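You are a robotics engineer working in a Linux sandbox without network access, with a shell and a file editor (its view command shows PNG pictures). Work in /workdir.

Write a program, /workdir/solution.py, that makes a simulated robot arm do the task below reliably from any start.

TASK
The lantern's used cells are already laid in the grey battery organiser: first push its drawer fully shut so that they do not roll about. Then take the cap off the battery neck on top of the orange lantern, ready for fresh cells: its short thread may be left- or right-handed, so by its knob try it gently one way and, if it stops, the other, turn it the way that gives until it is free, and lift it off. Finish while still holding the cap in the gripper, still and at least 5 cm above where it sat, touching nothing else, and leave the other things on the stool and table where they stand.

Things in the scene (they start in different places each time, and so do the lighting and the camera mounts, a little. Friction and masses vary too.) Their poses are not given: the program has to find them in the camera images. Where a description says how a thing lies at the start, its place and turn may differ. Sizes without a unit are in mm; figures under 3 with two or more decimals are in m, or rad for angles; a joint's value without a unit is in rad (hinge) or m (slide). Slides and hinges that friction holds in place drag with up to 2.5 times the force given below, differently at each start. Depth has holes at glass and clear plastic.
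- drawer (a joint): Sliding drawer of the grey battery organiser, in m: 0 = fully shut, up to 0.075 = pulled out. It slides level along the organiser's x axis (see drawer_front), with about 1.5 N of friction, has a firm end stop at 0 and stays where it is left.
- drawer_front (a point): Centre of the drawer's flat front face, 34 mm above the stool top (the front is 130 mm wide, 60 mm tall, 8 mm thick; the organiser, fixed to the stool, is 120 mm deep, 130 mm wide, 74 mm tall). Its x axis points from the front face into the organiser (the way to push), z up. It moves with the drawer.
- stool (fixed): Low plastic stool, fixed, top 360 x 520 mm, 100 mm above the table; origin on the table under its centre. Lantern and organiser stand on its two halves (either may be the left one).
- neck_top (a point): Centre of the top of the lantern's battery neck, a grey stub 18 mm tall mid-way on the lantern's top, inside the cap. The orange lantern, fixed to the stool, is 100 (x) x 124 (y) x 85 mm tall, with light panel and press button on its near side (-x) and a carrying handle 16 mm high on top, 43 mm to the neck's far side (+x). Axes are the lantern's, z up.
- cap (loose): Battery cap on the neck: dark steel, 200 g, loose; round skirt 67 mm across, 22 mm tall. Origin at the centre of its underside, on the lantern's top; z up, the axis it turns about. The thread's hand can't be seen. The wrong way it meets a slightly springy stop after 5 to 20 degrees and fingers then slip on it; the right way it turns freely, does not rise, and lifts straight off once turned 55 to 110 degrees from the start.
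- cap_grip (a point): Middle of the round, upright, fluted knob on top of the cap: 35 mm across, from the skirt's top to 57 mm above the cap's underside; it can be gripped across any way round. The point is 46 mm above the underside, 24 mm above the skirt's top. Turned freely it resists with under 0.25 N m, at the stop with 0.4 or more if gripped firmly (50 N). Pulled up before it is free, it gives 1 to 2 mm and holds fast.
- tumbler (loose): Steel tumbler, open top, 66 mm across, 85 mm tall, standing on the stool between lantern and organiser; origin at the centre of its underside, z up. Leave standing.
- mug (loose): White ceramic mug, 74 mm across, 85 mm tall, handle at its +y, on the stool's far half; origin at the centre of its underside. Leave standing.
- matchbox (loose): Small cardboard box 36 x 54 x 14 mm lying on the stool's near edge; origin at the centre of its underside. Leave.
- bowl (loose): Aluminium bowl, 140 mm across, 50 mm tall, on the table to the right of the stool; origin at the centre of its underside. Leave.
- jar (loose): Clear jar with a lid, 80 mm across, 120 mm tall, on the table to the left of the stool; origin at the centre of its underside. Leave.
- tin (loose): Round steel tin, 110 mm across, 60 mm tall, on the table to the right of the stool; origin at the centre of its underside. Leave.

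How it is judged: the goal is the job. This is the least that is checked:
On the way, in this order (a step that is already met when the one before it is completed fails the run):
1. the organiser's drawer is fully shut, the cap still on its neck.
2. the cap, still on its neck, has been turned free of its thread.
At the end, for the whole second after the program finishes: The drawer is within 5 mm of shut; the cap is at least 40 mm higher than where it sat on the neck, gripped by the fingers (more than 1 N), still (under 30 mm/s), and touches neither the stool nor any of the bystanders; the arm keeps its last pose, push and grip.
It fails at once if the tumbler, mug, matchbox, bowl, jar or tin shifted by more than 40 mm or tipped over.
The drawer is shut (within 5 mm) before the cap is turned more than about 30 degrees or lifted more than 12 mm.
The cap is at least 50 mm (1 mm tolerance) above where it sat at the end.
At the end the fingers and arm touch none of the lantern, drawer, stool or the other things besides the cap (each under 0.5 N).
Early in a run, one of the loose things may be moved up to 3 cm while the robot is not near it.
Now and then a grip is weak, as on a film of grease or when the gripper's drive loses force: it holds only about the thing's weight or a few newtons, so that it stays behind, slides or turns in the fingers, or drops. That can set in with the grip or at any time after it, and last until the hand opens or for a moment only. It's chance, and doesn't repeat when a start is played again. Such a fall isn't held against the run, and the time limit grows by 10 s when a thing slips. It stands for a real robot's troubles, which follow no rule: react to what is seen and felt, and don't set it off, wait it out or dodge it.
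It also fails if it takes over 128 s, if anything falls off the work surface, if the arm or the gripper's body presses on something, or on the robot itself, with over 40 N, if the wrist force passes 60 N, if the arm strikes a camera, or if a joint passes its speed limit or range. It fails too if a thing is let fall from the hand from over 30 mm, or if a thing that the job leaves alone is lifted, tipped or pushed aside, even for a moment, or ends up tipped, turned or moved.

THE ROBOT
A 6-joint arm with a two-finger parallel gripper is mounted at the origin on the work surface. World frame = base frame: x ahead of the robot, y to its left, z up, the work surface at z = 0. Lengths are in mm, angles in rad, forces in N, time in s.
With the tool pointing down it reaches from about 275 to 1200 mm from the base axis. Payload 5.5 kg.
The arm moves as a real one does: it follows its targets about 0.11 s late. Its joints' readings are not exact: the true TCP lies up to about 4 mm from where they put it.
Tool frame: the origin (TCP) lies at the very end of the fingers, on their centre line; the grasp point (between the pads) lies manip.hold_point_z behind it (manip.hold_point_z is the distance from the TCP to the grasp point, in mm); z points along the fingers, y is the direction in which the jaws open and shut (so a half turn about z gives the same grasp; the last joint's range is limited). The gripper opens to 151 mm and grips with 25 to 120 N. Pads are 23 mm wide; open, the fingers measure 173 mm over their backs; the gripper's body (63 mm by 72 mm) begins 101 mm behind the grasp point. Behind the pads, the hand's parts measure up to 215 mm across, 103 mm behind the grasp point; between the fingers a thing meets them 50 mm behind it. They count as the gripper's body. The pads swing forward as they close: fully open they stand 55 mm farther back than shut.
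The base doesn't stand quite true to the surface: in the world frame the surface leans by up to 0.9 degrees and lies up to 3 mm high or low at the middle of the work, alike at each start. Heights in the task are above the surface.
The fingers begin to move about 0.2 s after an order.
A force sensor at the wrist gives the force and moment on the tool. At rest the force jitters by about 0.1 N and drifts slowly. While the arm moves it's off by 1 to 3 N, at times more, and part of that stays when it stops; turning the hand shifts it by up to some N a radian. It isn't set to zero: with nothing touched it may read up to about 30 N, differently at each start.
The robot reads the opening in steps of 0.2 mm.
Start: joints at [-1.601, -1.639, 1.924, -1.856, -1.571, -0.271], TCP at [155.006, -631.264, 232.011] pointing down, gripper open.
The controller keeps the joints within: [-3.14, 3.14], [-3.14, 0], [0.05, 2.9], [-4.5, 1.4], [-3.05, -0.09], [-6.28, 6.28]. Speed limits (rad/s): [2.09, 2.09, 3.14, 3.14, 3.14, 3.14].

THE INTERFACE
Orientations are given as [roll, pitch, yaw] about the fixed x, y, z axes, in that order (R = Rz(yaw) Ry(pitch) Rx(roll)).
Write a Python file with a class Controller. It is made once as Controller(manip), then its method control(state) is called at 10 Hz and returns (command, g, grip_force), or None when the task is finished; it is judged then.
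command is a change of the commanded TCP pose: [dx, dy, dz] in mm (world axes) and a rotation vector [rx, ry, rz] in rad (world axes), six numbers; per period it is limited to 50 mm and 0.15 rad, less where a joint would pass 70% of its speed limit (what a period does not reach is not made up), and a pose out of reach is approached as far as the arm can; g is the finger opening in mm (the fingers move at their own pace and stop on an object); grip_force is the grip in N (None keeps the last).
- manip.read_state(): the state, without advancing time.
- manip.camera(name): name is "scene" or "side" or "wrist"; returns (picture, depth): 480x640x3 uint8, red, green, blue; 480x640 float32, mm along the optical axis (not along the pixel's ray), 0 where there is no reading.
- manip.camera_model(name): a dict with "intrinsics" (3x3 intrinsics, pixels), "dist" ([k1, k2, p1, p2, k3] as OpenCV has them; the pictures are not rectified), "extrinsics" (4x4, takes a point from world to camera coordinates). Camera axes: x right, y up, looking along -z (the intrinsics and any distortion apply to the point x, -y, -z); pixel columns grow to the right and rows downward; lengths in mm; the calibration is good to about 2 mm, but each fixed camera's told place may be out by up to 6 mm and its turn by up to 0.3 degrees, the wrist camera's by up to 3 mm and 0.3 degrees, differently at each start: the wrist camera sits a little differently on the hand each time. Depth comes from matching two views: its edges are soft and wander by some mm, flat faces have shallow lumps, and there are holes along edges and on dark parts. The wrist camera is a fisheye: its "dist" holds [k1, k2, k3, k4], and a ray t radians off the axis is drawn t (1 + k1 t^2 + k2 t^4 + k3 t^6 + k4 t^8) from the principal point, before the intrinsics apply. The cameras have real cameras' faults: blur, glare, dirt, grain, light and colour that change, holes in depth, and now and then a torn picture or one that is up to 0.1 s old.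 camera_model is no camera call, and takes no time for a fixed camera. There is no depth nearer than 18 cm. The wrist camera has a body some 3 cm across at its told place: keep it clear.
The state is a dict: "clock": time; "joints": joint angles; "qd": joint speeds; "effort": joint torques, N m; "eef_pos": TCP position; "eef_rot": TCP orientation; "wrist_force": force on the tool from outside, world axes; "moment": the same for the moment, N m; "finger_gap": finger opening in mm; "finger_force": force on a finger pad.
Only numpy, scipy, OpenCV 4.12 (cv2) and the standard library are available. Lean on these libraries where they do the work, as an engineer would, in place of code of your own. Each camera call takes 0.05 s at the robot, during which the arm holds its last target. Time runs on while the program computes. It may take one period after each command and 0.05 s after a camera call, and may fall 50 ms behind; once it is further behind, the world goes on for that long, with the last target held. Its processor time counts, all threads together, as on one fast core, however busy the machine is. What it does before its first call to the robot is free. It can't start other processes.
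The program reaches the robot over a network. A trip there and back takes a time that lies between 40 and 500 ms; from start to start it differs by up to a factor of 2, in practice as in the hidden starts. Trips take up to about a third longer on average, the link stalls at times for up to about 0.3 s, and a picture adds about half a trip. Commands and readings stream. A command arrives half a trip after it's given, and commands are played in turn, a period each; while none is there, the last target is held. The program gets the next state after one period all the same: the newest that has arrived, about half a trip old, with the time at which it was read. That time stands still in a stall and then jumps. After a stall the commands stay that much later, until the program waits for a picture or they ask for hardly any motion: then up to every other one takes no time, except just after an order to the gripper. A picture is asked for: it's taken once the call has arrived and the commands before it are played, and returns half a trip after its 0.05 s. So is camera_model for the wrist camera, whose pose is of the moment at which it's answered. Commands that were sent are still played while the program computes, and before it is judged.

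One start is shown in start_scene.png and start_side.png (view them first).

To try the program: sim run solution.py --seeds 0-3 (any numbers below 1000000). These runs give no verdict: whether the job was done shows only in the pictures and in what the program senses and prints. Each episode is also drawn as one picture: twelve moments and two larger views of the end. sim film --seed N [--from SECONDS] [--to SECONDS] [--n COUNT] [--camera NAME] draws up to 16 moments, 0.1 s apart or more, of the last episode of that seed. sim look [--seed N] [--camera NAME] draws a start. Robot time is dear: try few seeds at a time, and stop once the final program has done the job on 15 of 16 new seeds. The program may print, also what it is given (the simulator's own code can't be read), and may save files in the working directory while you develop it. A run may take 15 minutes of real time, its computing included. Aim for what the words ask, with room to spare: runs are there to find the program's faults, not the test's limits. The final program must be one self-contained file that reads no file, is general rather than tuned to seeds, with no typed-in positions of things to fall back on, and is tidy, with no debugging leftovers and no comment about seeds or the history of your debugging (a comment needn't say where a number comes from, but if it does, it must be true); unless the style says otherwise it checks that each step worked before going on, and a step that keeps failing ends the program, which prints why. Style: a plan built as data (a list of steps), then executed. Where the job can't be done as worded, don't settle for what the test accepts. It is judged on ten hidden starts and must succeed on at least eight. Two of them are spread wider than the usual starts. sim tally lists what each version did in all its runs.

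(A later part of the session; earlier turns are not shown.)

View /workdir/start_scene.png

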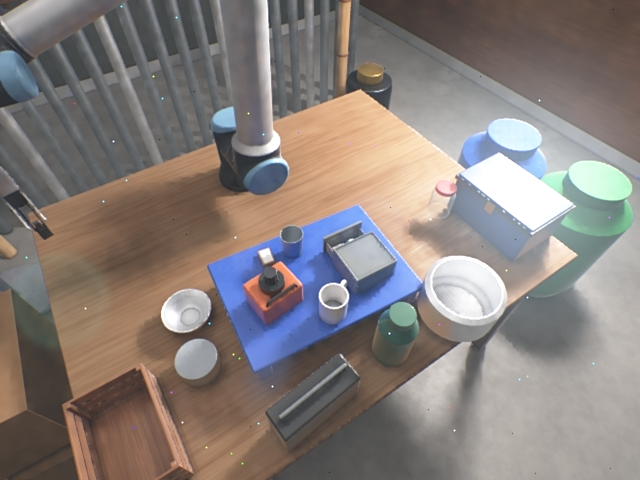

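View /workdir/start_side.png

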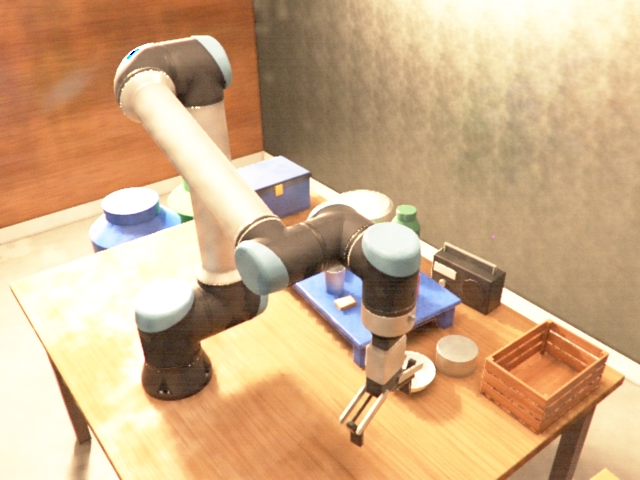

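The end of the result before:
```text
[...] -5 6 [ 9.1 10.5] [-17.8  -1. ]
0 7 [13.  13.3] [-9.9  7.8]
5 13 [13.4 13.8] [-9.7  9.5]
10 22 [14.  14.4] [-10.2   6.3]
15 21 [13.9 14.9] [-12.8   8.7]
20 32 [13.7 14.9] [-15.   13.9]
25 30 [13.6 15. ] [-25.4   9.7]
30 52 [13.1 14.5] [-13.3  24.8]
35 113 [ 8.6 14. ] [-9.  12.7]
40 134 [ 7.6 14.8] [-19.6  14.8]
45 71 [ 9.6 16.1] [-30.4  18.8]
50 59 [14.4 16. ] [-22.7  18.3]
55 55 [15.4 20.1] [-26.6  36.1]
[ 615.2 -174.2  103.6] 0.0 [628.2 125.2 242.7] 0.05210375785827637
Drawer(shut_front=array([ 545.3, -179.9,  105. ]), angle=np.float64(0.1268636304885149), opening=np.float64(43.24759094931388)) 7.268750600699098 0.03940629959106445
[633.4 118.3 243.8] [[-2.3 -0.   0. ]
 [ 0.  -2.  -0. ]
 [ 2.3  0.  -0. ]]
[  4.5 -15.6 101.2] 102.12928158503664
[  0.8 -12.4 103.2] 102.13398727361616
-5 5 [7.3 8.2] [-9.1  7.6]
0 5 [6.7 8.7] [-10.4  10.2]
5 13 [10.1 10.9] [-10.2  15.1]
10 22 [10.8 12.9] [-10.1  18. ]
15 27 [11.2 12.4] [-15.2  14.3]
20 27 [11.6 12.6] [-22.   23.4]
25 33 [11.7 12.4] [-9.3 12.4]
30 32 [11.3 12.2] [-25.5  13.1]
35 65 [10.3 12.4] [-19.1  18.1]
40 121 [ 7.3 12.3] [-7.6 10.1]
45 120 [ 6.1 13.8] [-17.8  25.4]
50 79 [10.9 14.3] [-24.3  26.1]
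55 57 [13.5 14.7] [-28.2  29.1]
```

```bash
cd /workdir; cp solution.py perc.py; cat > exp_tail.py <<'E'

import pickle
class Controller:
    def __init__(s,m): s.m=m; s.g=s.run(); s.log=[]; s.gap=151; s.f=50; s.tag=''; s.rays={}; s.shots={}
    def control(s,st):
        s.st=st
        try: c=next(s.g)
        except StopIteration:
            pickle.dump((s.log,s.shots),open('/workdir/d/e_%d.pkl'%s.k[1],'wb')); return None
        s.p=s.p+c[:3]; s.yaw+=c[5]
        s.log.append((s.tag,st,s.p.copy(),s.yaw))
        return c,s.gap,s.f
    def move(s,p,yaw,v=250,w=1.2):
        p=np.array(p,float);d=p-s.p;dy=yaw-s.yaw
        n=max(2,int(np.ceil(15*max(np.linalg.norm(d)/v,abs(dy)/w,.3))))
        t=np.linspace(0,1,n+1);t=np.diff(t*t*(3-2*t))
        for k in t: yield np.r_[d*k,0,0,dy*k]
    def wait(s,n):
        for i in range(n): yield np.zeros(6)
    def look(s,cam='wrist'):
        yield from s.wait(3)
        im,d=s.m.camera(cam);m=s.m.camera_model(cam)
        s.shots[s.tag+str(len(s.shots))]=((im,d),m,s.m.read_state())
        if cam not in s.rays: s.rays[cam]=pixel_rays(m,cam=='wrist')
        return to_world(d,s.rays[cam],m)
    def run(s):
        s.p=s.st['eef_pos'].copy();s.yaw=s.st['eef_rot'][2]
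        h,a,k=find_layout((yield from s.look('scene'))); s.k=k
        yield from s.move([s.p[0]+100,s.p[1]+100,330],s.yaw)
        v=h-110*heading(a)+160*UP
        yield from s.move([*v[:2],330],a-np.pi)
        yield from s.move(v,a-np.pi)
        D=find_drawer((yield from s.look()),h,a);print(D)
        s.gap=0;u=heading(D.angle)
        st=D.shut_front-u*(D.opening+11.5+12)+UP*30
        yield from s.move([*st[:2],240],D.angle-np.pi)
        yield from s.wait(10)
        yield from s.move(st,s.yaw,150)
        yield from s.wait(8); f0=s.st['wrist_force']; s.tag='push'
        yield from s.move(st+u*(D.opening+12-8),s.yaw,40)
        yield from s.wait(8); s.tag='creep'
        for i in range(100):
            if (f0-s.st['wrist_force'])@u>12: break
            yield np.r_[u*.2,0,0,0]
        yield from s.wait(8)
        print('end',(s.p-D.shut_front)@u+11.5,s.st['wrist_force']-f0); s.tag='back'
        yield from s.move(s.p-u*15,s.yaw,60)
        yield from s.move(v,s.yaw);s.gap=151
        yield from s.wait(15)
        print(find_drawer((yield from s.look()),h,a))
        yield from s.move([*v[:2],290],s.yaw)
        yield from s.move(k+UP*45,-np.pi); s.gap=110
        k0=find_knob((yield from s.look()),k); s.tag='sweep'
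        yield from s.move(k+UP*45,0,w=.8)
        k1=find_knob((yield from s.look()),k); k=(k0+k1)/2;print(k0,k1)
        yield from s.move(k+UP*45,-np.pi/2,w=.8); s.gap=65;s.tag='down'
        yield from s.move(k-UP*26,s.yaw,80)
        yield from s.wait(8); f0=s.st['wrist_force'];m0=s.st['moment'];s.tag='close';s.gap=0;s.f=50
        yield from s.wait(20);print('closed',s.st['wrist_force']-f0,s.st['finger_gap'],s.st['finger_force'])
        yield from s.look()
        s.tag='cen'
        for i in range(3):
            yield np.r_[heading(s.yaw+np.pi/2)*.3*np.sign((s.st['wrist_force']-f0)@heading(s.yaw+np.pi/2)),0,0,0]
            yield from s.wait(8);print('cen',s.st['wrist_force']-f0)
        y0=s.yaw
        for sg in (1,-1):
            s.tag='turn%d'%sg;stop=False
            while sg*(s.yaw-y0)<np.radians(135):
                if -sg*(s.st['moment']-m0)[2]>.7 or np.linalg.norm(s.st['wrist_force']-f0)>35: stop=True;break
                yield np.r_[0,0,0,0,0,sg*.025]
            yield from s.wait(8)
            print(sg,stop,np.degrees(s.yaw-y0),s.st['wrist_force']-f0,s.st['moment']-m0)
            if sg==1 and stop:
                s.tag='pull'
                for i in range(8):
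                    yield np.r_[0,0,.5,0,0,0]
                    yield from s.wait(7)
                    if (f0-s.st['wrist_force'])[2]>15: break
                yield from s.move(k-UP*26,s.yaw)
            if not stop: break
        s.tag='lift'
        for i in range(25):
            yield np.r_[0,0,.25,0,0,0]
            if (f0-s.st['wrist_force'])[2]>15: return
        yield from s.move(s.p+UP*58,s.yaw,60)
        yield from s.wait(5)
        yield from s.look()
E
cat perc.py exp_tail.py > exp.py; sim run exp.py --seeds 0,5
cat > pl.py <<'E'
import pickle,sys,numpy as np,cv2
def plot(series,tags,W=1800,H=190):
    out=[]
    for name,Y in series:
        Y=np.array(Y,float).reshape(len(tags),-1);im=np.full((H,W,3),255,'uint8');lo,hi=Y.min(),Y.max()+1e-6
        X=60+np.arange(len(Y))*(W-70)/len(Y)
        for v in np.linspace(lo,hi,5):
            y=int(H-10-(v-lo)/(hi-lo)*(H-30));cv2.line(im,(60,y),(W,y),(220,)*3);cv2.putText(im,'%.2f'%v,(0,y),0,.4,(0,0,0))
        for i in range(len(tags)):
            if i==0 or tags[i]!=tags[i-1]: cv2.line(im,(int(X[i]),0),(int(X[i]),H),(150,)*3);cv2.putText(im,tags[i][:14],(int(X[i]),24),0,.4,(0,0,0))
        for j,c in zip(range(Y.shape[1]),[(0,0,255),(0,160,0),(255,0,0)]):
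            cv2.polylines(im,[np.c_[X,H-10-(Y[:,j]-lo)/(hi-lo)*(H-30)].astype('int32')],False,c)
        cv2.putText(im,name,(70,11),0,.45,(0,0,200));out.append(im)
    return np.vstack(out)
if __name__=='__main__':
  R=[]
  for f in sys.argv[1:]:
    L=pickle.load(open(f,'rb'))[0];L=[l for l in L if l[0]]
    g=lambda k:np.array([l[1][k] for l in L])
    R.append(plot([(f+' F',g('wrist_force')-g('wrist_force')[0]),('Mz',g('moment')[:,2]),('yaw',[l[3] for l in L]),('gap,ff',np.c_[np.minimum(g('finger_gap'),70),g('finger_force')])],[l[0] for l in L]))
  cv2.imwrite('m.png',np.vstack(R))
E
python3 pl.py d/e_*
```

View /workdir/m.png

```text
seed 0: ran (67.15 s, 0.14 s of it while the program computed)
  peaks (forces smoothed over 0.04 s; joint_speed as a share of its limit): {'wrist_N': 36.03, 'joint_speed': 0.4}
  printed:
    Drawer(shut_front=array([578.52210373, 127.24190958,  98.56275364]), angle=np.float64(-0.2917777789299456), opening=np.float64(55.72628908332425))
    end -1.800000000000482 [-26.26251581   2.79437959  22.35800209]
    Drawer(shut_front=array([578.77703388, 128.26271249,  98.38420521]), angle=np.float64(-0.3153990121101109), opening=np.float64(0.8094651198910796))
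    [ 601.67529734 -167.11647583  243.94581322] [ 601.48003299 -166.40776711  243.81448783]
    closed [-0.14515531  0.16127402  4.782075  ] 32.265 52.023512832820415
    cen [1.2795079  0.17930049 3.94844503]
    cen [-1.62733986  1.27546008  5.9236444 ]
    cen [ 1.16935739 -0.16320371  3.705548  ]
    1 True 27.215495268714008 [ 0.82616612 -9.68143624  8.37370049] [-4.18197633 -0.95650953 -1.48412365]
    -1 False -136.07747634357003 [-6.37747485 14.71128502 26.22824087] [7.92504095 1.97335794 1.40365948]
seed 5: ran (57.83 s, 0.13 s of it while the program computed)
  peaks (forces smoothed over 0.04 s; joint_speed as a share of its limit): {'wrist_N': 34.98, 'joint_speed': 0.44}
  printed:
    Drawer(shut_front=array([528.43124232, -77.43784311,  98.36446175]), angle=np.float64(-0.1567061684870137), opening=np.float64(58.77037000497285))
    end 1.7999999999992617 [-25.40836156   5.67290914  21.8266349 ]
    Drawer(shut_front=array([527.80393334, -78.10687882,  98.1879343 ]), angle=np.float64(-0.1671659098316891), opening=np.float64(0.5943350274147399))
    [605.75067622 179.02076977 237.93694659] [613.33187966 178.90188782 237.74905072]
    closed [-0.13959409  0.13802472  4.80977093] 32.504 51.956537785307546
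    cen [1.20859299 0.34869079 3.37914739]
    cen [-2.21261563 -0.02652947  5.93322043]
    cen [1.21390116 0.33122709 3.52095567]
    1 False 136.07747634357045 [-20.99609595 -17.41528269  22.58013601] [-6.42839211  7.91755795 -0.48810343]
seed 0 drawn, picture: /workdir/pics/film_6_0.png
seed 5 drawn, picture: /workdir/pics/film_6_5.png
2 run
```

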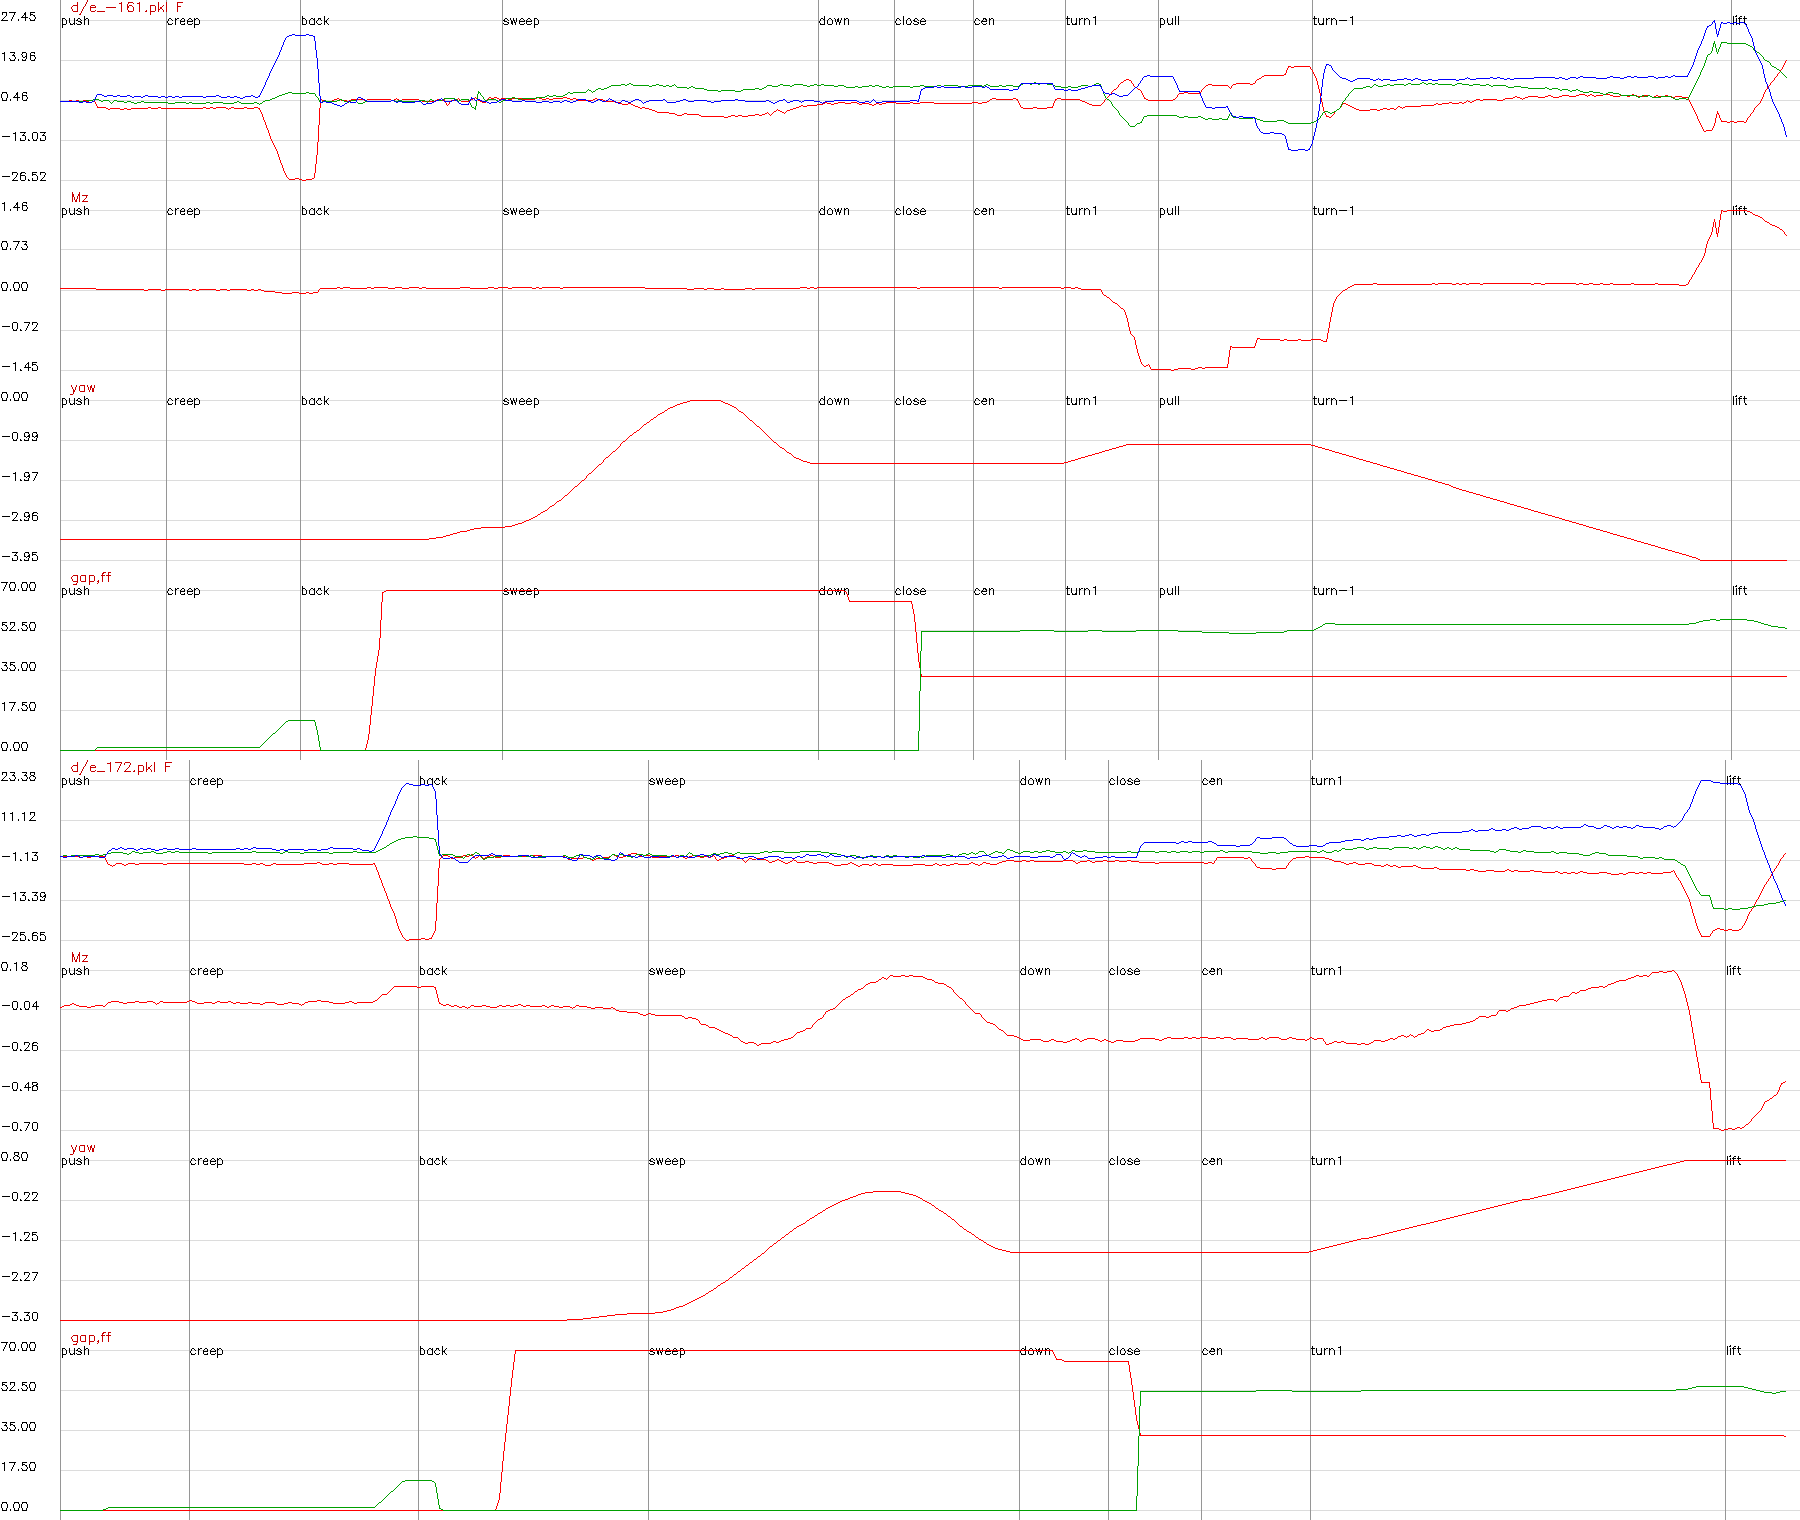

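```bash
cd /workdir; cat > pr.py <<'E'
import pickle,sys,numpy as np
np.set_printoptions(precision=2,suppress=True,linewidth=200)
for f in sys.argv[1:]:
    L=pickle.load(open(f,'rb'))[0]
    i0=[i for i,l in enumerate(L) if l[0]=='close'][0];s0=L[i0][1]
    for i,(t,s,p,y) in enumerate(L):
        yaw=np.degrees((s['eef_rot'][2]-s0['eef_rot'][2]+np.pi)%(2*np.pi)-np.pi)
        if i>i0+20 and (t in('lift',) or (t.startswith('turn') and (abs(yaw)>112 or (t=='turn1' and yaw<30) or i%8==0)) or (t=='pull' and i%8==0)):
            print(t,'%.2f'%s['clock'],'cmd %.1f yaw %.1f'%(np.degrees(y-L[i0][3]),yaw),p-s0['eef_pos'],s['eef_pos']-s0['eef_pos'],s['wrist_force']-s0['wrist_force'],s['moment']-s0['moment'])
E
python3 pr.py d/e_*
```

View /workdir/pics/film_6_0.png

```text
turn1 44.35 cmd 1.4 yaw -0.0 [-0.33  0.02 -0.02] [ 0.08 -0.18  0.5 ] [ 1.17 -0.16  3.71] [-0.04 -0.49 -0.  ]
turn1 44.48 cmd 2.9 yaw -0.0 [-0.33  0.02 -0.02] [ 0.07 -0.23  0.5 ] [ 1.25 -0.08  3.76] [-0.05 -0.49  0.  ]
turn1 44.55 cmd 4.3 yaw -0.0 [-0.33  0.02 -0.02] [ 0.07 -0.25  0.48] [ 1.26 -0.19  3.67] [-0.05 -0.49 -0.  ]
turn1 44.65 cmd 5.7 yaw -0.0 [-0.33  0.02 -0.02] [ 0.13 -0.22  0.57] [ 1.17 -0.35  3.69] [-0.04 -0.48  0.  ]
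turn1 44.78 cmd 7.2 yaw -0.0 [-0.33  0.02 -0.02] [ 0.09 -0.2   0.5 ] [1.15 0.13 3.79] [-0.05 -0.49 -0.01]
turn1 44.88 cmd 8.6 yaw 0.6 [-0.33  0.02 -0.02] [ 0.04 -0.21  0.5 ] [0.31 0.27 4.4 ] [ 0.03 -0.08 -0.03]
turn1 44.98 cmd 10.0 yaw 1.8 [-0.33  0.02 -0.02] [ 0.  -0.2  0.5] [0.05 0.46 4.43] [ 0.06  0.04 -0.02]
turn1 45.09 cmd 11.5 yaw 3.3 [-0.33  0.02 -0.02] [-0.01 -0.19  0.53] [-0.7   0.16  4.77] [ 0.11  0.11 -0.03]
turn1 45.14 cmd 12.9 yaw 4.1 [-0.33  0.02 -0.02] [ 0.02 -0.21  0.51] [-0.93  0.36  5.16] [ 0.15  0.12 -0.03]
turn1 45.27 cmd 14.3 yaw 6.0 [-0.33  0.02 -0.02] [-0.01 -0.13  0.48] [-0.99  0.95  5.1 ] [ 0.25  0.2  -0.03]
turn1 45.35 cmd 15.8 yaw 7.0 [-0.33  0.02 -0.02] [-0.02 -0.16  0.49] [-0.85  0.87  5.31] [ 0.27  0.23 -0.04]
turn1 45.48 cmd 17.2 yaw 8.8 [-0.33  0.02 -0.02] [ 0.06 -0.34  0.53] [ 0.19 -1.96  2.94] [-0.83 -0.48 -0.12]
turn1 45.56 cmd 18.6 yaw 10.0 [-0.33  0.02 -0.02] [ 0.15 -0.49  0.58] [ 1.58 -3.83  2.6 ] [-1.44 -0.99 -0.15]
turn1 45.68 cmd 20.1 yaw 11.8 [-0.33  0.02 -0.02] [ 0.35 -0.69  0.73] [ 2.92 -5.11  2.1 ] [-2.22 -1.66 -0.21]
turn1 45.79 cmd 21.5 yaw 13.4 [-0.33  0.02 -0.02] [ 0.47 -0.9   0.82] [ 4.27 -6.78  2.39] [-2.89 -2.16 -0.27]
turn1 45.88 cmd 22.9 yaw 14.5 [-0.33  0.02 -0.02] [ 0.6  -1.07  1.  ] [ 5.17 -8.09  2.01] [-3.4  -2.57 -0.31]
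turn1 45.98 cmd 24.4 yaw 16.1 [-0.33  0.02 -0.02] [ 0.77 -1.25  1.12] [ 6.62 -9.61  1.49] [-4.07 -3.1  -0.36]
turn1 46.08 cmd 25.8 yaw 17.4 [-0.33  0.02 -0.02] [ 0.93 -1.42  1.28] [  7.54 -10.97   1.99] [-4.64 -3.54 -0.4 ]
turn1 46.17 cmd 27.2 yaw 18.7 [-0.33  0.02 -0.02] [ 1.   -1.58  1.37] [  7.8  -11.97   1.97] [-5.13 -3.68 -0.57]
turn1 46.28 cmd 27.2 yaw 20.4 [-0.33  0.02 -0.02] [ 1.07 -1.76  1.5 ] [  7.44 -13.5    2.83] [-5.68 -3.46 -0.84]
turn1 46.38 cmd 27.2 yaw 21.8 [-0.33  0.02 -0.02] [ 0.98 -1.82  1.53] [  5.43 -13.39   4.2 ] [-5.34 -2.66 -0.91]
turn1 46.46 cmd 27.2 yaw 22.9 [-0.33  0.02 -0.02] [ 0.97 -1.85  1.62] [  4.86 -12.53   4.95] [-5.59 -2.45 -1.16]
turn1 46.58 cmd 27.2 yaw 24.7 [-0.33  0.02 -0.02] [ 0.87 -1.76  1.58] [  3.72 -12.12   6.92] [-5.02 -1.96 -1.37]
turn1 46.69 cmd 27.2 yaw 26.2 [-0.33  0.02 -0.02] [ 0.78 -1.65  1.53] [  1.38 -10.19   8.14] [-4.4  -1.33 -1.42]
turn1 46.79 cmd 27.2 yaw 27.0 [-0.33  0.02 -0.02] [ 0.71 -1.58  1.54] [ 0.68 -9.58  8.49] [-4.21 -0.93 -1.4 ]
turn1 46.88 cmd 27.2 yaw 27.1 [-0.33  0.02 -0.02] [ 0.72 -1.62  1.52] [ 0.74 -9.58  8.36] [-4.18 -0.95 -1.49]
turn1 46.99 cmd 27.2 yaw 27.1 [-0.33  0.02 -0.02] [ 0.67 -1.57  1.48] [ 0.72 -9.66  8.24] [-4.19 -0.96 -1.48]
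pull 47.38 cmd 27.2 yaw 27.1 [-0.33  0.02  0.48] [ 0.7  -1.6   1.53] [ 0.73 -9.61  8.26] [-4.18 -0.97 -1.48]
pull 48.17 cmd 27.2 yaw 27.1 [-0.33  0.02  0.98] [ 0.62 -1.5   1.67] [  3.31 -10.29   3.25] [-4.42 -1.91 -1.46]
pull 48.99 cmd 27.2 yaw 27.1 [-0.33  0.02  1.48] [ 0.53 -1.37  1.81] [  5.91 -10.95  -2.21] [-4.72 -2.95 -1.46]
pull 49.78 cmd 27.2 yaw 27.2 [-0.33  0.02  1.98] [ 0.32 -1.19  1.96] [  6.32 -10.57  -5.48] [-4.63 -3.15 -1.09]
pull 50.55 cmd 27.2 yaw 27.2 [-0.33  0.02  2.48] [ 0.26 -1.11  2.14] [  9.15 -11.32 -10.83] [-5.06 -4.13 -0.94]
pull 51.36 cmd 27.2 yaw 27.2 [-0.06  0.02  0.24] [ 0.19 -1.    2.24] [ 12.19 -12.55 -16.58] [-5.43 -5.23 -0.95]
turn-1 52.18 cmd 17.2 yaw 25.3 [-0.03  0.02 -0.02] [ 0.66 -1.52  1.45] [-3.81 -8.63 10.39] [-3.76  0.94 -0.3 ]
turn-1 52.93 cmd 5.7 yaw 14.7 [-0.03  0.02 -0.02] [ 0.33 -0.38  0.7 ] [-2.64 -0.69  7.47] [-0.11  0.77  0.06]
turn-1 53.77 cmd -5.7 yaw 2.6 [-0.03  0.02 -0.02] [ 0.29 -0.19  0.59] [-2.23  0.63  7.13] [0.38 0.65 0.07]
turn-1 54.58 cmd -17.2 yaw -8.8 [-0.03  0.02 -0.02] [ 0.34 -0.16  0.64] [-1.14  0.77  7.5 ] [0.68 0.38 0.07]
turn-1 55.36 cmd -28.6 yaw -20.1 [-0.03  0.02 -0.02] [ 0.39 -0.1   0.64] [-0.19  0.6   7.36] [0.8  0.12 0.07]
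turn-1 56.14 cmd -40.1 yaw -31.3 [-0.03  0.02 -0.02] [ 0.46 -0.1   0.7 ] [0.09 0.55 7.19] [ 0.84 -0.1   0.07]
turn-1 56.99 cmd -51.6 yaw -43.5 [-0.03  0.02 -0.02] [ 0.5  -0.09  0.73] [0.75 0.42 7.86] [ 0.82 -0.33  0.07]
turn-1 57.78 cmd -63.0 yaw -54.8 [-0.03  0.02 -0.02] [ 0.61 -0.14  0.82] [ 1.68 -0.22  7.62] [ 0.76 -0.53  0.07]
turn-1 58.55 cmd -74.5 yaw -65.8 [-0.03  0.02 -0.02] [ 0.64 -0.16  0.85] [ 1.75 -0.59  8.06] [ 0.67 -0.68  0.08]
turn-1 59.39 cmd -85.9 yaw -77.8 [-0.03  0.02 -0.02] [ 0.69 -0.19  0.9 ] [ 2.84 -1.51  8.13] [ 0.55 -0.81  0.08]
turn-1 60.19 cmd -97.4 yaw -89.3 [-0.03  0.02 -0.02] [ 0.71 -0.22  0.93] [ 2.67 -2.04  8.07] [ 0.43 -0.88  0.07]
turn-1 60.97 cmd -108.9 yaw -100.4 [-0.03  0.02 -0.02] [ 0.73 -0.25  0.92] [ 2.63 -2.96  8.13] [ 0.32 -0.95  0.07]
turn-1 61.78 cmd -120.3 yaw -112.1 [-0.03  0.02 -0.02] [ 0.78 -0.29  0.97] [ 2.29 -3.17  8.1 ] [ 0.21 -0.99  0.06]
turn-1 61.88 cmd -121.8 yaw -113.4 [-0.03  0.02 -0.02] [ 0.78 -0.29  1.01] [ 2.4  -3.44  8.15] [ 0.2  -1.01  0.06]
turn-1 61.98 cmd -123.2 yaw -115.0 [-0.03  0.02 -0.02] [ 0.76 -0.29  0.98] [ 1.99 -3.45  7.9 ] [ 0.18 -1.    0.06]
turn-1 62.09 cmd -124.6 yaw -116.5 [-0.03  0.02 -0.02] [ 0.76 -0.29  0.99] [ 1.92 -4.04  8.52] [ 0.15 -1.02  0.06]
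turn-1 62.17 cmd -126.1 yaw -117.6 [-0.03  0.02 -0.02] [ 0.76 -0.27  0.98] [ 2.1  -4.15  8.35] [ 0.15 -1.01  0.06]
turn-1 62.23 cmd -127.5 yaw -118.5 [-0.03  0.02 -0.02] [ 0.78 -0.27  0.98] [ 1.99 -4.05  8.3 ] [ 0.13 -1.01  0.05]
turn-1 62.39 cmd -128.9 yaw -120.8 [-0.03  0.02 -0.02] [ 0.78 -0.32  1.01] [ 1.73 -4.04  8.33] [ 0.1  -1.01  0.05]
turn-1 62.48 cmd -130.3 yaw -122.0 [-0.03  0.02 -0.02] [ 0.79 -0.3   1.01] [ 1.85 -4.17  8.26] [ 0.09 -1.02  0.06]
turn-1 62.58 cmd -131.8 yaw -123.5 [-0.03  0.02 -0.02] [ 0.75 -0.26  1.04] [ 0.1  -2.77 10.36] [ 0.7  -0.32  0.15]
turn-1 62.67 cmd -133.2 yaw -124.7 [-0.03  0.02 -0.02] [ 0.68 -0.16  1.03] [-1.89 -0.74 12.76] [1.43 0.4  0.24]
turn-1 62.79 cmd -134.6 yaw -126.5 [-0.03  0.02 -0.02] [0.58 0.09 1.12] [-4.79  1.97 16.86] [2.67 1.58 0.37]
turn-1 62.88 cmd -136.1 yaw -127.7 [-0.03  0.02 -0.02] [0.53 0.23 1.16] [-7.07  4.43 18.79] [3.5  2.43 0.47]
turn-1 62.97 cmd -136.1 yaw -129.0 [-0.03  0.02 -0.02] [0.44 0.41 1.24] [-9.83  7.43 22.5 ] [4.54 3.4  0.59]
turn-1 63.09 cmd -136.1 yaw -130.8 [-0.03  0.02 -0.02] [0.48 0.67 1.32] [-9.31 10.37 25.  ] [5.83 3.3  0.84]
turn-1 63.15 cmd -136.1 yaw -131.6 [-0.03  0.02 -0.02] [0.57 0.82 1.4 ] [-9.2  11.67 25.97] [6.54 3.16 0.97]
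turn-1 63.28 cmd -136.1 yaw -133.5 [-0.03  0.02 -0.02] [0.73 1.1  1.48] [-7.69 15.08 27.34] [8.02 2.73 1.24]
turn-1 63.37 cmd -136.1 yaw -134.7 [-0.03  0.02 -0.02] [0.83 1.23 1.53] [-3.02 11.11 21.91] [6.37 0.85 0.94]
turn-1 63.49 cmd -136.1 yaw -135.8 [-0.03  0.02 -0.02] [0.91 1.22 1.52] [-6.39 14.81 26.45] [7.94 2.02 1.42]
turn-1 63.58 cmd -136.1 yaw -136.0 [-0.03  0.02 -0.02] [0.93 1.19 1.57] [-6.45 14.82 26.27] [7.93 1.99 1.4 ]
turn-1 63.69 cmd -136.1 yaw -136.0 [-0.03  0.02 -0.02] [0.94 1.23 1.56] [-6.55 14.68 26.39] [7.93 1.99 1.41]
lift 63.75 cmd -136.1 yaw -136.0 [-0.03  0.02  0.23] [0.92 1.21 1.56] [-6.38 14.71 26.23] [7.93 1.97 1.4 ]
lift 63.88 cmd -136.1 yaw -136.0 [-0.03  0.02  0.48] [0.89 1.22 1.53] [-6.57 14.66 26.55] [7.93 1.97 1.41]
lift 63.96 cmd -136.1 yaw -136.0 [-0.03  0.02  0.73] [0.93 1.21 1.54] [-6.32 14.67 26.23] [7.92 1.97 1.41]
lift 64.08 cmd -136.1 yaw -136.0 [-0.03  0.02  0.98] [0.9  1.24 1.53] [-6.4  14.53 26.44] [7.93 1.97 1.41]
lift 64.18 cmd -136.1 yaw -136.0 [-0.03  0.02  1.23] [0.92 1.24 1.53] [-6.55 14.66 26.24] [7.93 1.97 1.4 ]
lift 64.28 cmd -136.1 yaw -136.0 [-0.03  0.02  1.48] [0.9  1.23 1.57] [-4.94 13.98 23.86] [7.66 1.51 1.38]
lift 64.38 cmd -136.1 yaw -136.0 [-0.03  0.02  1.73] [0.9  1.23 1.65] [-3.4  13.17 20.73] [7.29 0.86 1.36]
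lift 64.49 cmd -136.1 yaw -136.0 [-0.03  0.02  1.98] [0.82 1.24 1.71] [-1.48 11.74 16.88] [6.85 0.07 1.32]
lift 64.57 cmd -136.1 yaw -136.0 [-0.03  0.02  2.23] [0.84 1.26 1.75] [-0.3  11.22 14.14] [ 6.57 -0.47  1.29]
lift 64.65 cmd -136.1 yaw -136.0 [-0.03  0.02  2.48] [0.8  1.22 1.8 ] [ 1.42 10.31 11.55] [ 6.26 -1.05  1.27]
lift 64.79 cmd -136.1 yaw -136.0 [-0.03  0.02  2.73] [0.75 1.26 1.86] [4.01 8.76 6.95] [ 5.73 -2.01  1.2 ]
lift 64.88 cmd -136.1 yaw -136.0 [-0.03  0.02  2.98] [0.74 1.25 1.94] [5.7  8.01 3.66] [ 5.38 -2.65  1.17]
lift 64.99 cmd -136.1 yaw -136.0 [-0.03  0.02  3.23] [0.72 1.3  2.01] [7.29 6.97 0.03] [ 4.99 -3.39  1.14]
lift 65.08 cmd -136.1 yaw -136.0 [-0.03  0.02  3.48] [0.68 1.26 2.06] [ 9.01  6.07 -2.54] [ 4.68 -3.97  1.12]
lift 65.14 cmd -136.1 yaw -136.0 [-0.03  0.02  3.73] [0.63 1.28 2.08] [10.18  5.5  -4.71] [ 4.44 -4.39  1.08]
lift 65.26 cmd -136.1 yaw -136.0 [-0.03  0.02  3.98] [0.63 1.27 2.2 ] [12.21  4.11 -8.13] [ 3.99 -5.2   1.02]
lift 65.38 cmd -136.1 yaw -136.0 [-0.03  0.02  4.23] [0.62 1.29 2.26] [ 14.26   3.14 -12.02] [ 3.54 -6.    0.96]
turn1 44.32 cmd 1.4 yaw -0.0 [-0.28 -0.02  0.02] [0.11 0.   0.47] [1.21 0.33 3.52] [ 0.07 -0.52  0.02]
turn1 44.43 cmd 2.9 yaw -0.0 [-0.28 -0.02  0.02] [ 0.13 -0.    0.45] [1.4  0.29 3.43] [ 0.06 -0.52  0.01]
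turn1 44.53 cmd 4.3 yaw -0.0 [-0.28 -0.02  0.02] [0.14 0.04 0.45] [1.35 0.06 3.29] [ 0.07 -0.51  0.01]
turn1 44.63 cmd 5.7 yaw -0.0 [-0.28 -0.02  0.02] [ 0.13 -0.    0.48] [1.26 0.51 3.26] [ 0.06 -0.51  0.01]
turn1 44.71 cmd 7.2 yaw 0.1 [-0.28 -0.02  0.02] [ 0.13 -0.    0.44] [0.94 0.03 4.08] [ 0.05 -0.27 -0.02]
turn1 44.83 cmd 8.6 yaw 1.3 [-0.28 -0.02  0.02] [0.1  0.01 0.45] [0.6  0.07 4.42] [ 0.04 -0.04 -0.01]
turn1 44.93 cmd 10.0 yaw 2.8 [-0.28 -0.02  0.02] [ 0.06 -0.02  0.48] [-0.05  0.75  4.45] [0.04 0.04 0.  ]
turn1 45.01 cmd 11.5 yaw 3.8 [-0.28 -0.02  0.02] [0.06 0.02 0.5 ] [-0.05  0.35  4.35] [ 0.08  0.08 -0.01]
turn1 45.10 cmd 12.9 yaw 5.1 [-0.28 -0.02  0.02] [0.05 0.03 0.46] [-0.12  1.1   4.78] [0.18 0.15 0.  ]
turn1 45.21 cmd 14.3 yaw 6.7 [-0.28 -0.02  0.02] [0.03 0.05 0.45] [-0.69  1.03  5.14] [ 0.28  0.22 -0.01]
turn1 45.31 cmd 15.8 yaw 8.1 [-0.28 -0.02  0.02] [0.03 0.07 0.47] [-0.43  0.99  4.99] [ 0.34  0.33 -0.01]
turn1 45.42 cmd 17.2 yaw 9.8 [-0.28 -0.02  0.02] [0.03 0.11 0.5 ] [-0.11  1.12  5.35] [ 0.37  0.36 -0.01]
turn1 45.53 cmd 18.6 yaw 11.3 [-0.28 -0.02  0.02] [0.01 0.08 0.47] [-0.79  1.59  5.42] [ 0.37  0.4  -0.02]
turn1 45.60 cmd 20.1 yaw 12.3 [-0.28 -0.02  0.02] [0.04 0.06 0.51] [-0.7   1.47  5.16] [ 0.37  0.42 -0.01]
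turn1 45.73 cmd 21.5 yaw 14.2 [-0.28 -0.02  0.02] [0.02 0.08 0.47] [-0.5   0.81  5.76] [ 0.37  0.44 -0.02]
turn1 45.80 cmd 22.9 yaw 15.2 [-0.28 -0.02  0.02] [0.01 0.11 0.5 ] [-0.64  1.19  5.33] [ 0.36  0.45 -0.01]
turn1 45.93 cmd 24.4 yaw 17.1 [-0.28 -0.02  0.02] [0.01 0.09 0.51] [-1.18  1.58  5.81] [0.38 0.49 0.01]
turn1 46.03 cmd 25.8 yaw 18.5 [-0.28 -0.02  0.02] [0.01 0.11 0.52] [-1.19  1.3   5.94] [0.37 0.53 0.  ]
turn1 46.13 cmd 27.2 yaw 19.9 [-0.28 -0.02  0.02] [-0.01  0.08  0.47] [-1.31  1.38  5.96] [ 0.39  0.55 -0.  ]
turn1 46.19 cmd 28.6 yaw 20.8 [-0.28 -0.02  0.02] [-0.    0.11  0.48] [-0.97  1.25  6.04] [0.41 0.55 0.  ]
turn1 46.29 cmd 30.1 yaw 22.2 [-0.28 -0.02  0.02] [0.04 0.08 0.52] [-1.32  1.04  6.32] [0.42 0.57 0.02]
turn1 46.42 cmd 31.5 yaw 24.1 [-0.28 -0.02  0.02] [0.03 0.11 0.53] [-1.11  1.41  6.33] [0.39 0.61 0.01]
turn1 46.53 cmd 32.9 yaw 25.7 [-0.28 -0.02  0.02] [0.02 0.1  0.55] [-1.62  1.41  6.58] [0.41 0.64 0.03]
turn1 46.63 cmd 34.4 yaw 27.1 [-0.28 -0.02  0.02] [0.02 0.1  0.54] [-1.52  1.41  6.36] [0.4  0.67 0.03]
turn1 46.73 cmd 35.8 yaw 28.4 [-0.28 -0.02  0.02] [0.02 0.13 0.57] [-1.54  1.46  6.7 ] [0.4  0.67 0.02]
turn1 46.82 cmd 37.2 yaw 29.7 [-0.28 -0.02  0.02] [0.04 0.13 0.58] [-1.54  1.27  6.81] [0.4  0.7  0.04]
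turn1 46.92 cmd 38.7 yaw 31.2 [-0.28 -0.02  0.02] [0.05 0.12 0.56] [-1.22  1.42  6.37] [0.4  0.68 0.02]
turn1 47.70 cmd 50.1 yaw 42.4 [-0.28 -0.02  0.02] [0.06 0.11 0.64] [-2.47  1.49  7.51] [0.35 0.84 0.08]
turn1 48.53 cmd 61.6 yaw 54.2 [-0.28 -0.02  0.02] [0.11 0.07 0.67] [-2.92  0.64  8.02] [0.23 0.95 0.14]
turn1 49.33 cmd 73.1 yaw 65.7 [-0.28 -0.02  0.02] [0.1  0.12 0.69] [-3.12  0.45  8.66] [0.12 0.99 0.18]
turn1 50.13 cmd 84.5 yaw 77.1 [-0.28 -0.02  0.02] [0.13 0.05 0.74] [-3.36  0.06  8.7 ] [0.03 1.04 0.23]
turn1 50.92 cmd 96.0 yaw 88.5 [-0.28 -0.02  0.02] [0.12 0.03 0.75] [-3.61 -0.28  9.19] [-0.07  1.08  0.27]
turn1 51.73 cmd 107.4 yaw 99.9 [-0.28 -0.02  0.02] [ 0.13 -0.02  0.74] [-3.48 -0.89  9.29] [-0.22  1.09  0.32]
turn1 52.53 cmd 118.9 yaw 111.5 [-0.28 -0.02  0.02] [ 0.12 -0.01  0.75] [-3.41 -1.76  9.22] [-0.34  1.06  0.36]
turn1 52.62 cmd 120.3 yaw 112.8 [-0.28 -0.02  0.02] [ 0.15 -0.02  0.8 ] [-3.61 -1.49  8.98] [-0.35  1.05  0.37]
turn1 52.73 cmd 121.8 yaw 114.4 [-0.28 -0.02  0.02] [ 0.13 -0.03  0.76] [-3.39 -1.55  9.11] [-0.36  1.03  0.36]
turn1 52.83 cmd 123.2 yaw 115.8 [-0.28 -0.02  0.02] [ 0.12 -0.04  0.73] [-3.5  -1.37  9.1 ] [-0.39  1.04  0.38]
turn1 52.93 cmd 124.6 yaw 117.2 [-0.28 -0.02  0.02] [ 0.15 -0.03  0.76] [-3.54 -1.68  8.63] [-0.4   1.02  0.38]
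turn1 52.98 cmd 126.1 yaw 117.9 [-0.28 -0.02  0.02] [ 0.13 -0.05  0.77] [-3.44 -1.61  8.36] [-0.41  1.01  0.38]
turn1 53.12 cmd 127.5 yaw 119.8 [-0.28 -0.02  0.02] [ 0.11 -0.03  0.75] [-3.26 -2.03  9.41] [-0.41  0.99  0.38]
turn1 53.23 cmd 128.9 yaw 121.4 [-0.28 -0.02  0.02] [ 0.14 -0.03  0.77] [-3.27 -2.1   9.52] [-0.43  1.01  0.39]
turn1 53.33 cmd 130.3 yaw 122.9 [-0.28 -0.02  0.02] [ 0.15 -0.05  0.77] [-2.8  -2.12  9.  ] [-0.44  0.98  0.4 ]
turn1 53.43 cmd 131.8 yaw 124.4 [-0.28 -0.02  0.02] [ 0.08 -0.08  0.74] [-4.73 -2.7   9.84] [-0.68  1.55  0.37]
turn1 53.52 cmd 133.2 yaw 125.6 [-0.28 -0.02  0.02] [-0.03 -0.12  0.71] [-6.71 -3.52 11.28] [-1.09  2.31  0.32]
turn1 53.60 cmd 134.6 yaw 126.8 [-0.28 -0.02  0.02] [-0.19 -0.24  0.67] [-9.25 -4.43 13.2 ] [-1.72  3.16  0.26]
turn1 53.70 cmd 136.1 yaw 128.2 [-0.28 -0.02  0.02] [-0.39 -0.38  0.61] [-11.81  -6.66  14.83] [-2.51  4.31  0.16]
turn1 53.82 cmd 136.1 yaw 129.9 [-0.28 -0.02  0.02] [-0.53 -0.56  0.66] [-16.09  -9.25  18.2 ] [-3.47  5.89  0.03]
turn1 53.92 cmd 136.1 yaw 131.4 [-0.28 -0.02  0.02] [-0.75 -0.75  0.64] [-20.23 -11.71  21.4 ] [-4.3   7.55 -0.1 ]
turn1 54.00 cmd 136.1 yaw 132.5 [-0.28 -0.02  0.02] [-0.94 -0.87  0.66] [-22.84 -13.16  23.61] [-4.91  8.64 -0.23]
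turn1 54.00 cmd 136.1 yaw 132.5 [-0.28 -0.02  0.02] [-0.94 -0.87  0.66] [-22.84 -13.16  23.61] [-4.91  8.64 -0.23]
turn1 54.00 cmd 136.1 yaw 132.5 [-0.28 -0.02  0.02] [-0.94 -0.87  0.66] [-22.84 -13.16  23.61] [-4.91  8.64 -0.23]
turn1 54.33 cmd 136.1 yaw 135.9 [-0.28 -0.02  0.02] [-0.84 -1.3   0.7 ] [-21.01 -17.08  22.76] [-6.4   7.91 -0.48]
turn1 54.42 cmd 136.1 yaw 136.0 [-0.28 -0.02  0.02] [-0.82 -1.31  0.71] [-20.55 -17.26  22.71] [-6.42  7.92 -0.49]
turn1 54.49 cmd 136.1 yaw 136.0 [-0.28 -0.02  0.02] [-0.84 -1.35  0.71] [-20.83 -17.18  22.52] [-6.43  7.92 -0.49]
lift 54.62 cmd 136.1 yaw 136.0 [-0.28 -0.02  0.27] [-0.84 -1.35  0.71] [-21.   -17.42  22.58] [-6.43  7.92 -0.49]
lift 54.73 cmd 136.1 yaw 136.0 [-0.28 -0.02  0.52] [-0.81 -1.37  0.71] [-20.79 -17.12  22.67] [-6.43  7.92 -0.48]
lift 54.82 cmd 136.1 yaw 136.0 [-0.28 -0.02  0.77] [-0.84 -1.34  0.69] [-20.94 -17.36  22.63] [-6.44  7.92 -0.49]
lift 54.84 cmd 136.1 yaw 136.0 [-0.28 -0.02  1.02] [-0.86 -1.35  0.65] [-21.04 -17.32  22.57] [-6.43  7.92 -0.48]
lift 55.02 cmd 136.1 yaw 136.0 [-0.28 -0.02  1.27] [-0.82 -1.35  0.72] [-20.33 -17.21  21.65] [-6.41  7.72 -0.48]
lift 55.13 cmd 136.1 yaw 136.0 [-0.28 -0.02  1.52] [-0.86 -1.33  0.75] [-18.67 -17.24  18.91] [-6.35  7.08 -0.47]
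lift 55.23 cmd 136.1 yaw 136.0 [-0.28 -0.02  1.77] [-0.89 -1.33  0.84] [-15.55 -16.73  13.84] [-6.22  5.92 -0.45]
lift 55.31 cmd 136.1 yaw 136.0 [-0.28 -0.02  2.02] [-0.93 -1.34  0.85] [-14.02 -16.62  11.17] [-6.16  5.23 -0.42]
lift 55.42 cmd 136.1 yaw 136.0 [-0.28 -0.02  2.27] [-0.95 -1.32  0.93] [-11.61 -16.27   7.25] [-6.05  4.3  -0.4 ]
lift 55.52 cmd 136.1 yaw 136.0 [-0.28 -0.02  2.52] [-0.95 -1.36  1.02] [ -9.43 -16.1    3.64] [-5.96  3.51 -0.38]
lift 55.63 cmd 136.1 yaw 136.0 [-0.28 -0.02  2.77] [-0.99 -1.33  1.09] [ -7.11 -15.85   0.11] [-5.86  2.67 -0.34]
lift 55.73 cmd 136.1 yaw 136.0 [-0.28 -0.02  3.02] [-0.99 -1.34  1.16] [ -5.17 -15.6   -3.02] [-5.77  1.89 -0.32]
lift 55.83 cmd 136.1 yaw 136.0 [-0.28 -0.02  3.27] [-1.05 -1.29  1.22] [ -2.98 -15.65  -6.28] [-5.68  1.12 -0.3 ]
lift 55.92 cmd 136.1 yaw 136.0 [-0.28 -0.02  3.52] [-1.09 -1.3   1.25] [ -1.09 -15.21  -9.18] [-5.59  0.43 -0.29]
lift 56.03 cmd 136.1 yaw 136.0 [-0.28 -0.02  3.77] [-1.1  -1.3   1.33] [  1.02 -14.99 -12.19] [-5.46 -0.36 -0.24]
lift 56.12 cmd 136.1 yaw 136.0 [-0.28 -0.02  4.02] [-1.09 -1.3   1.46] [  2.39 -14.8  -14.8 ] [-5.41 -0.98 -0.22]
```

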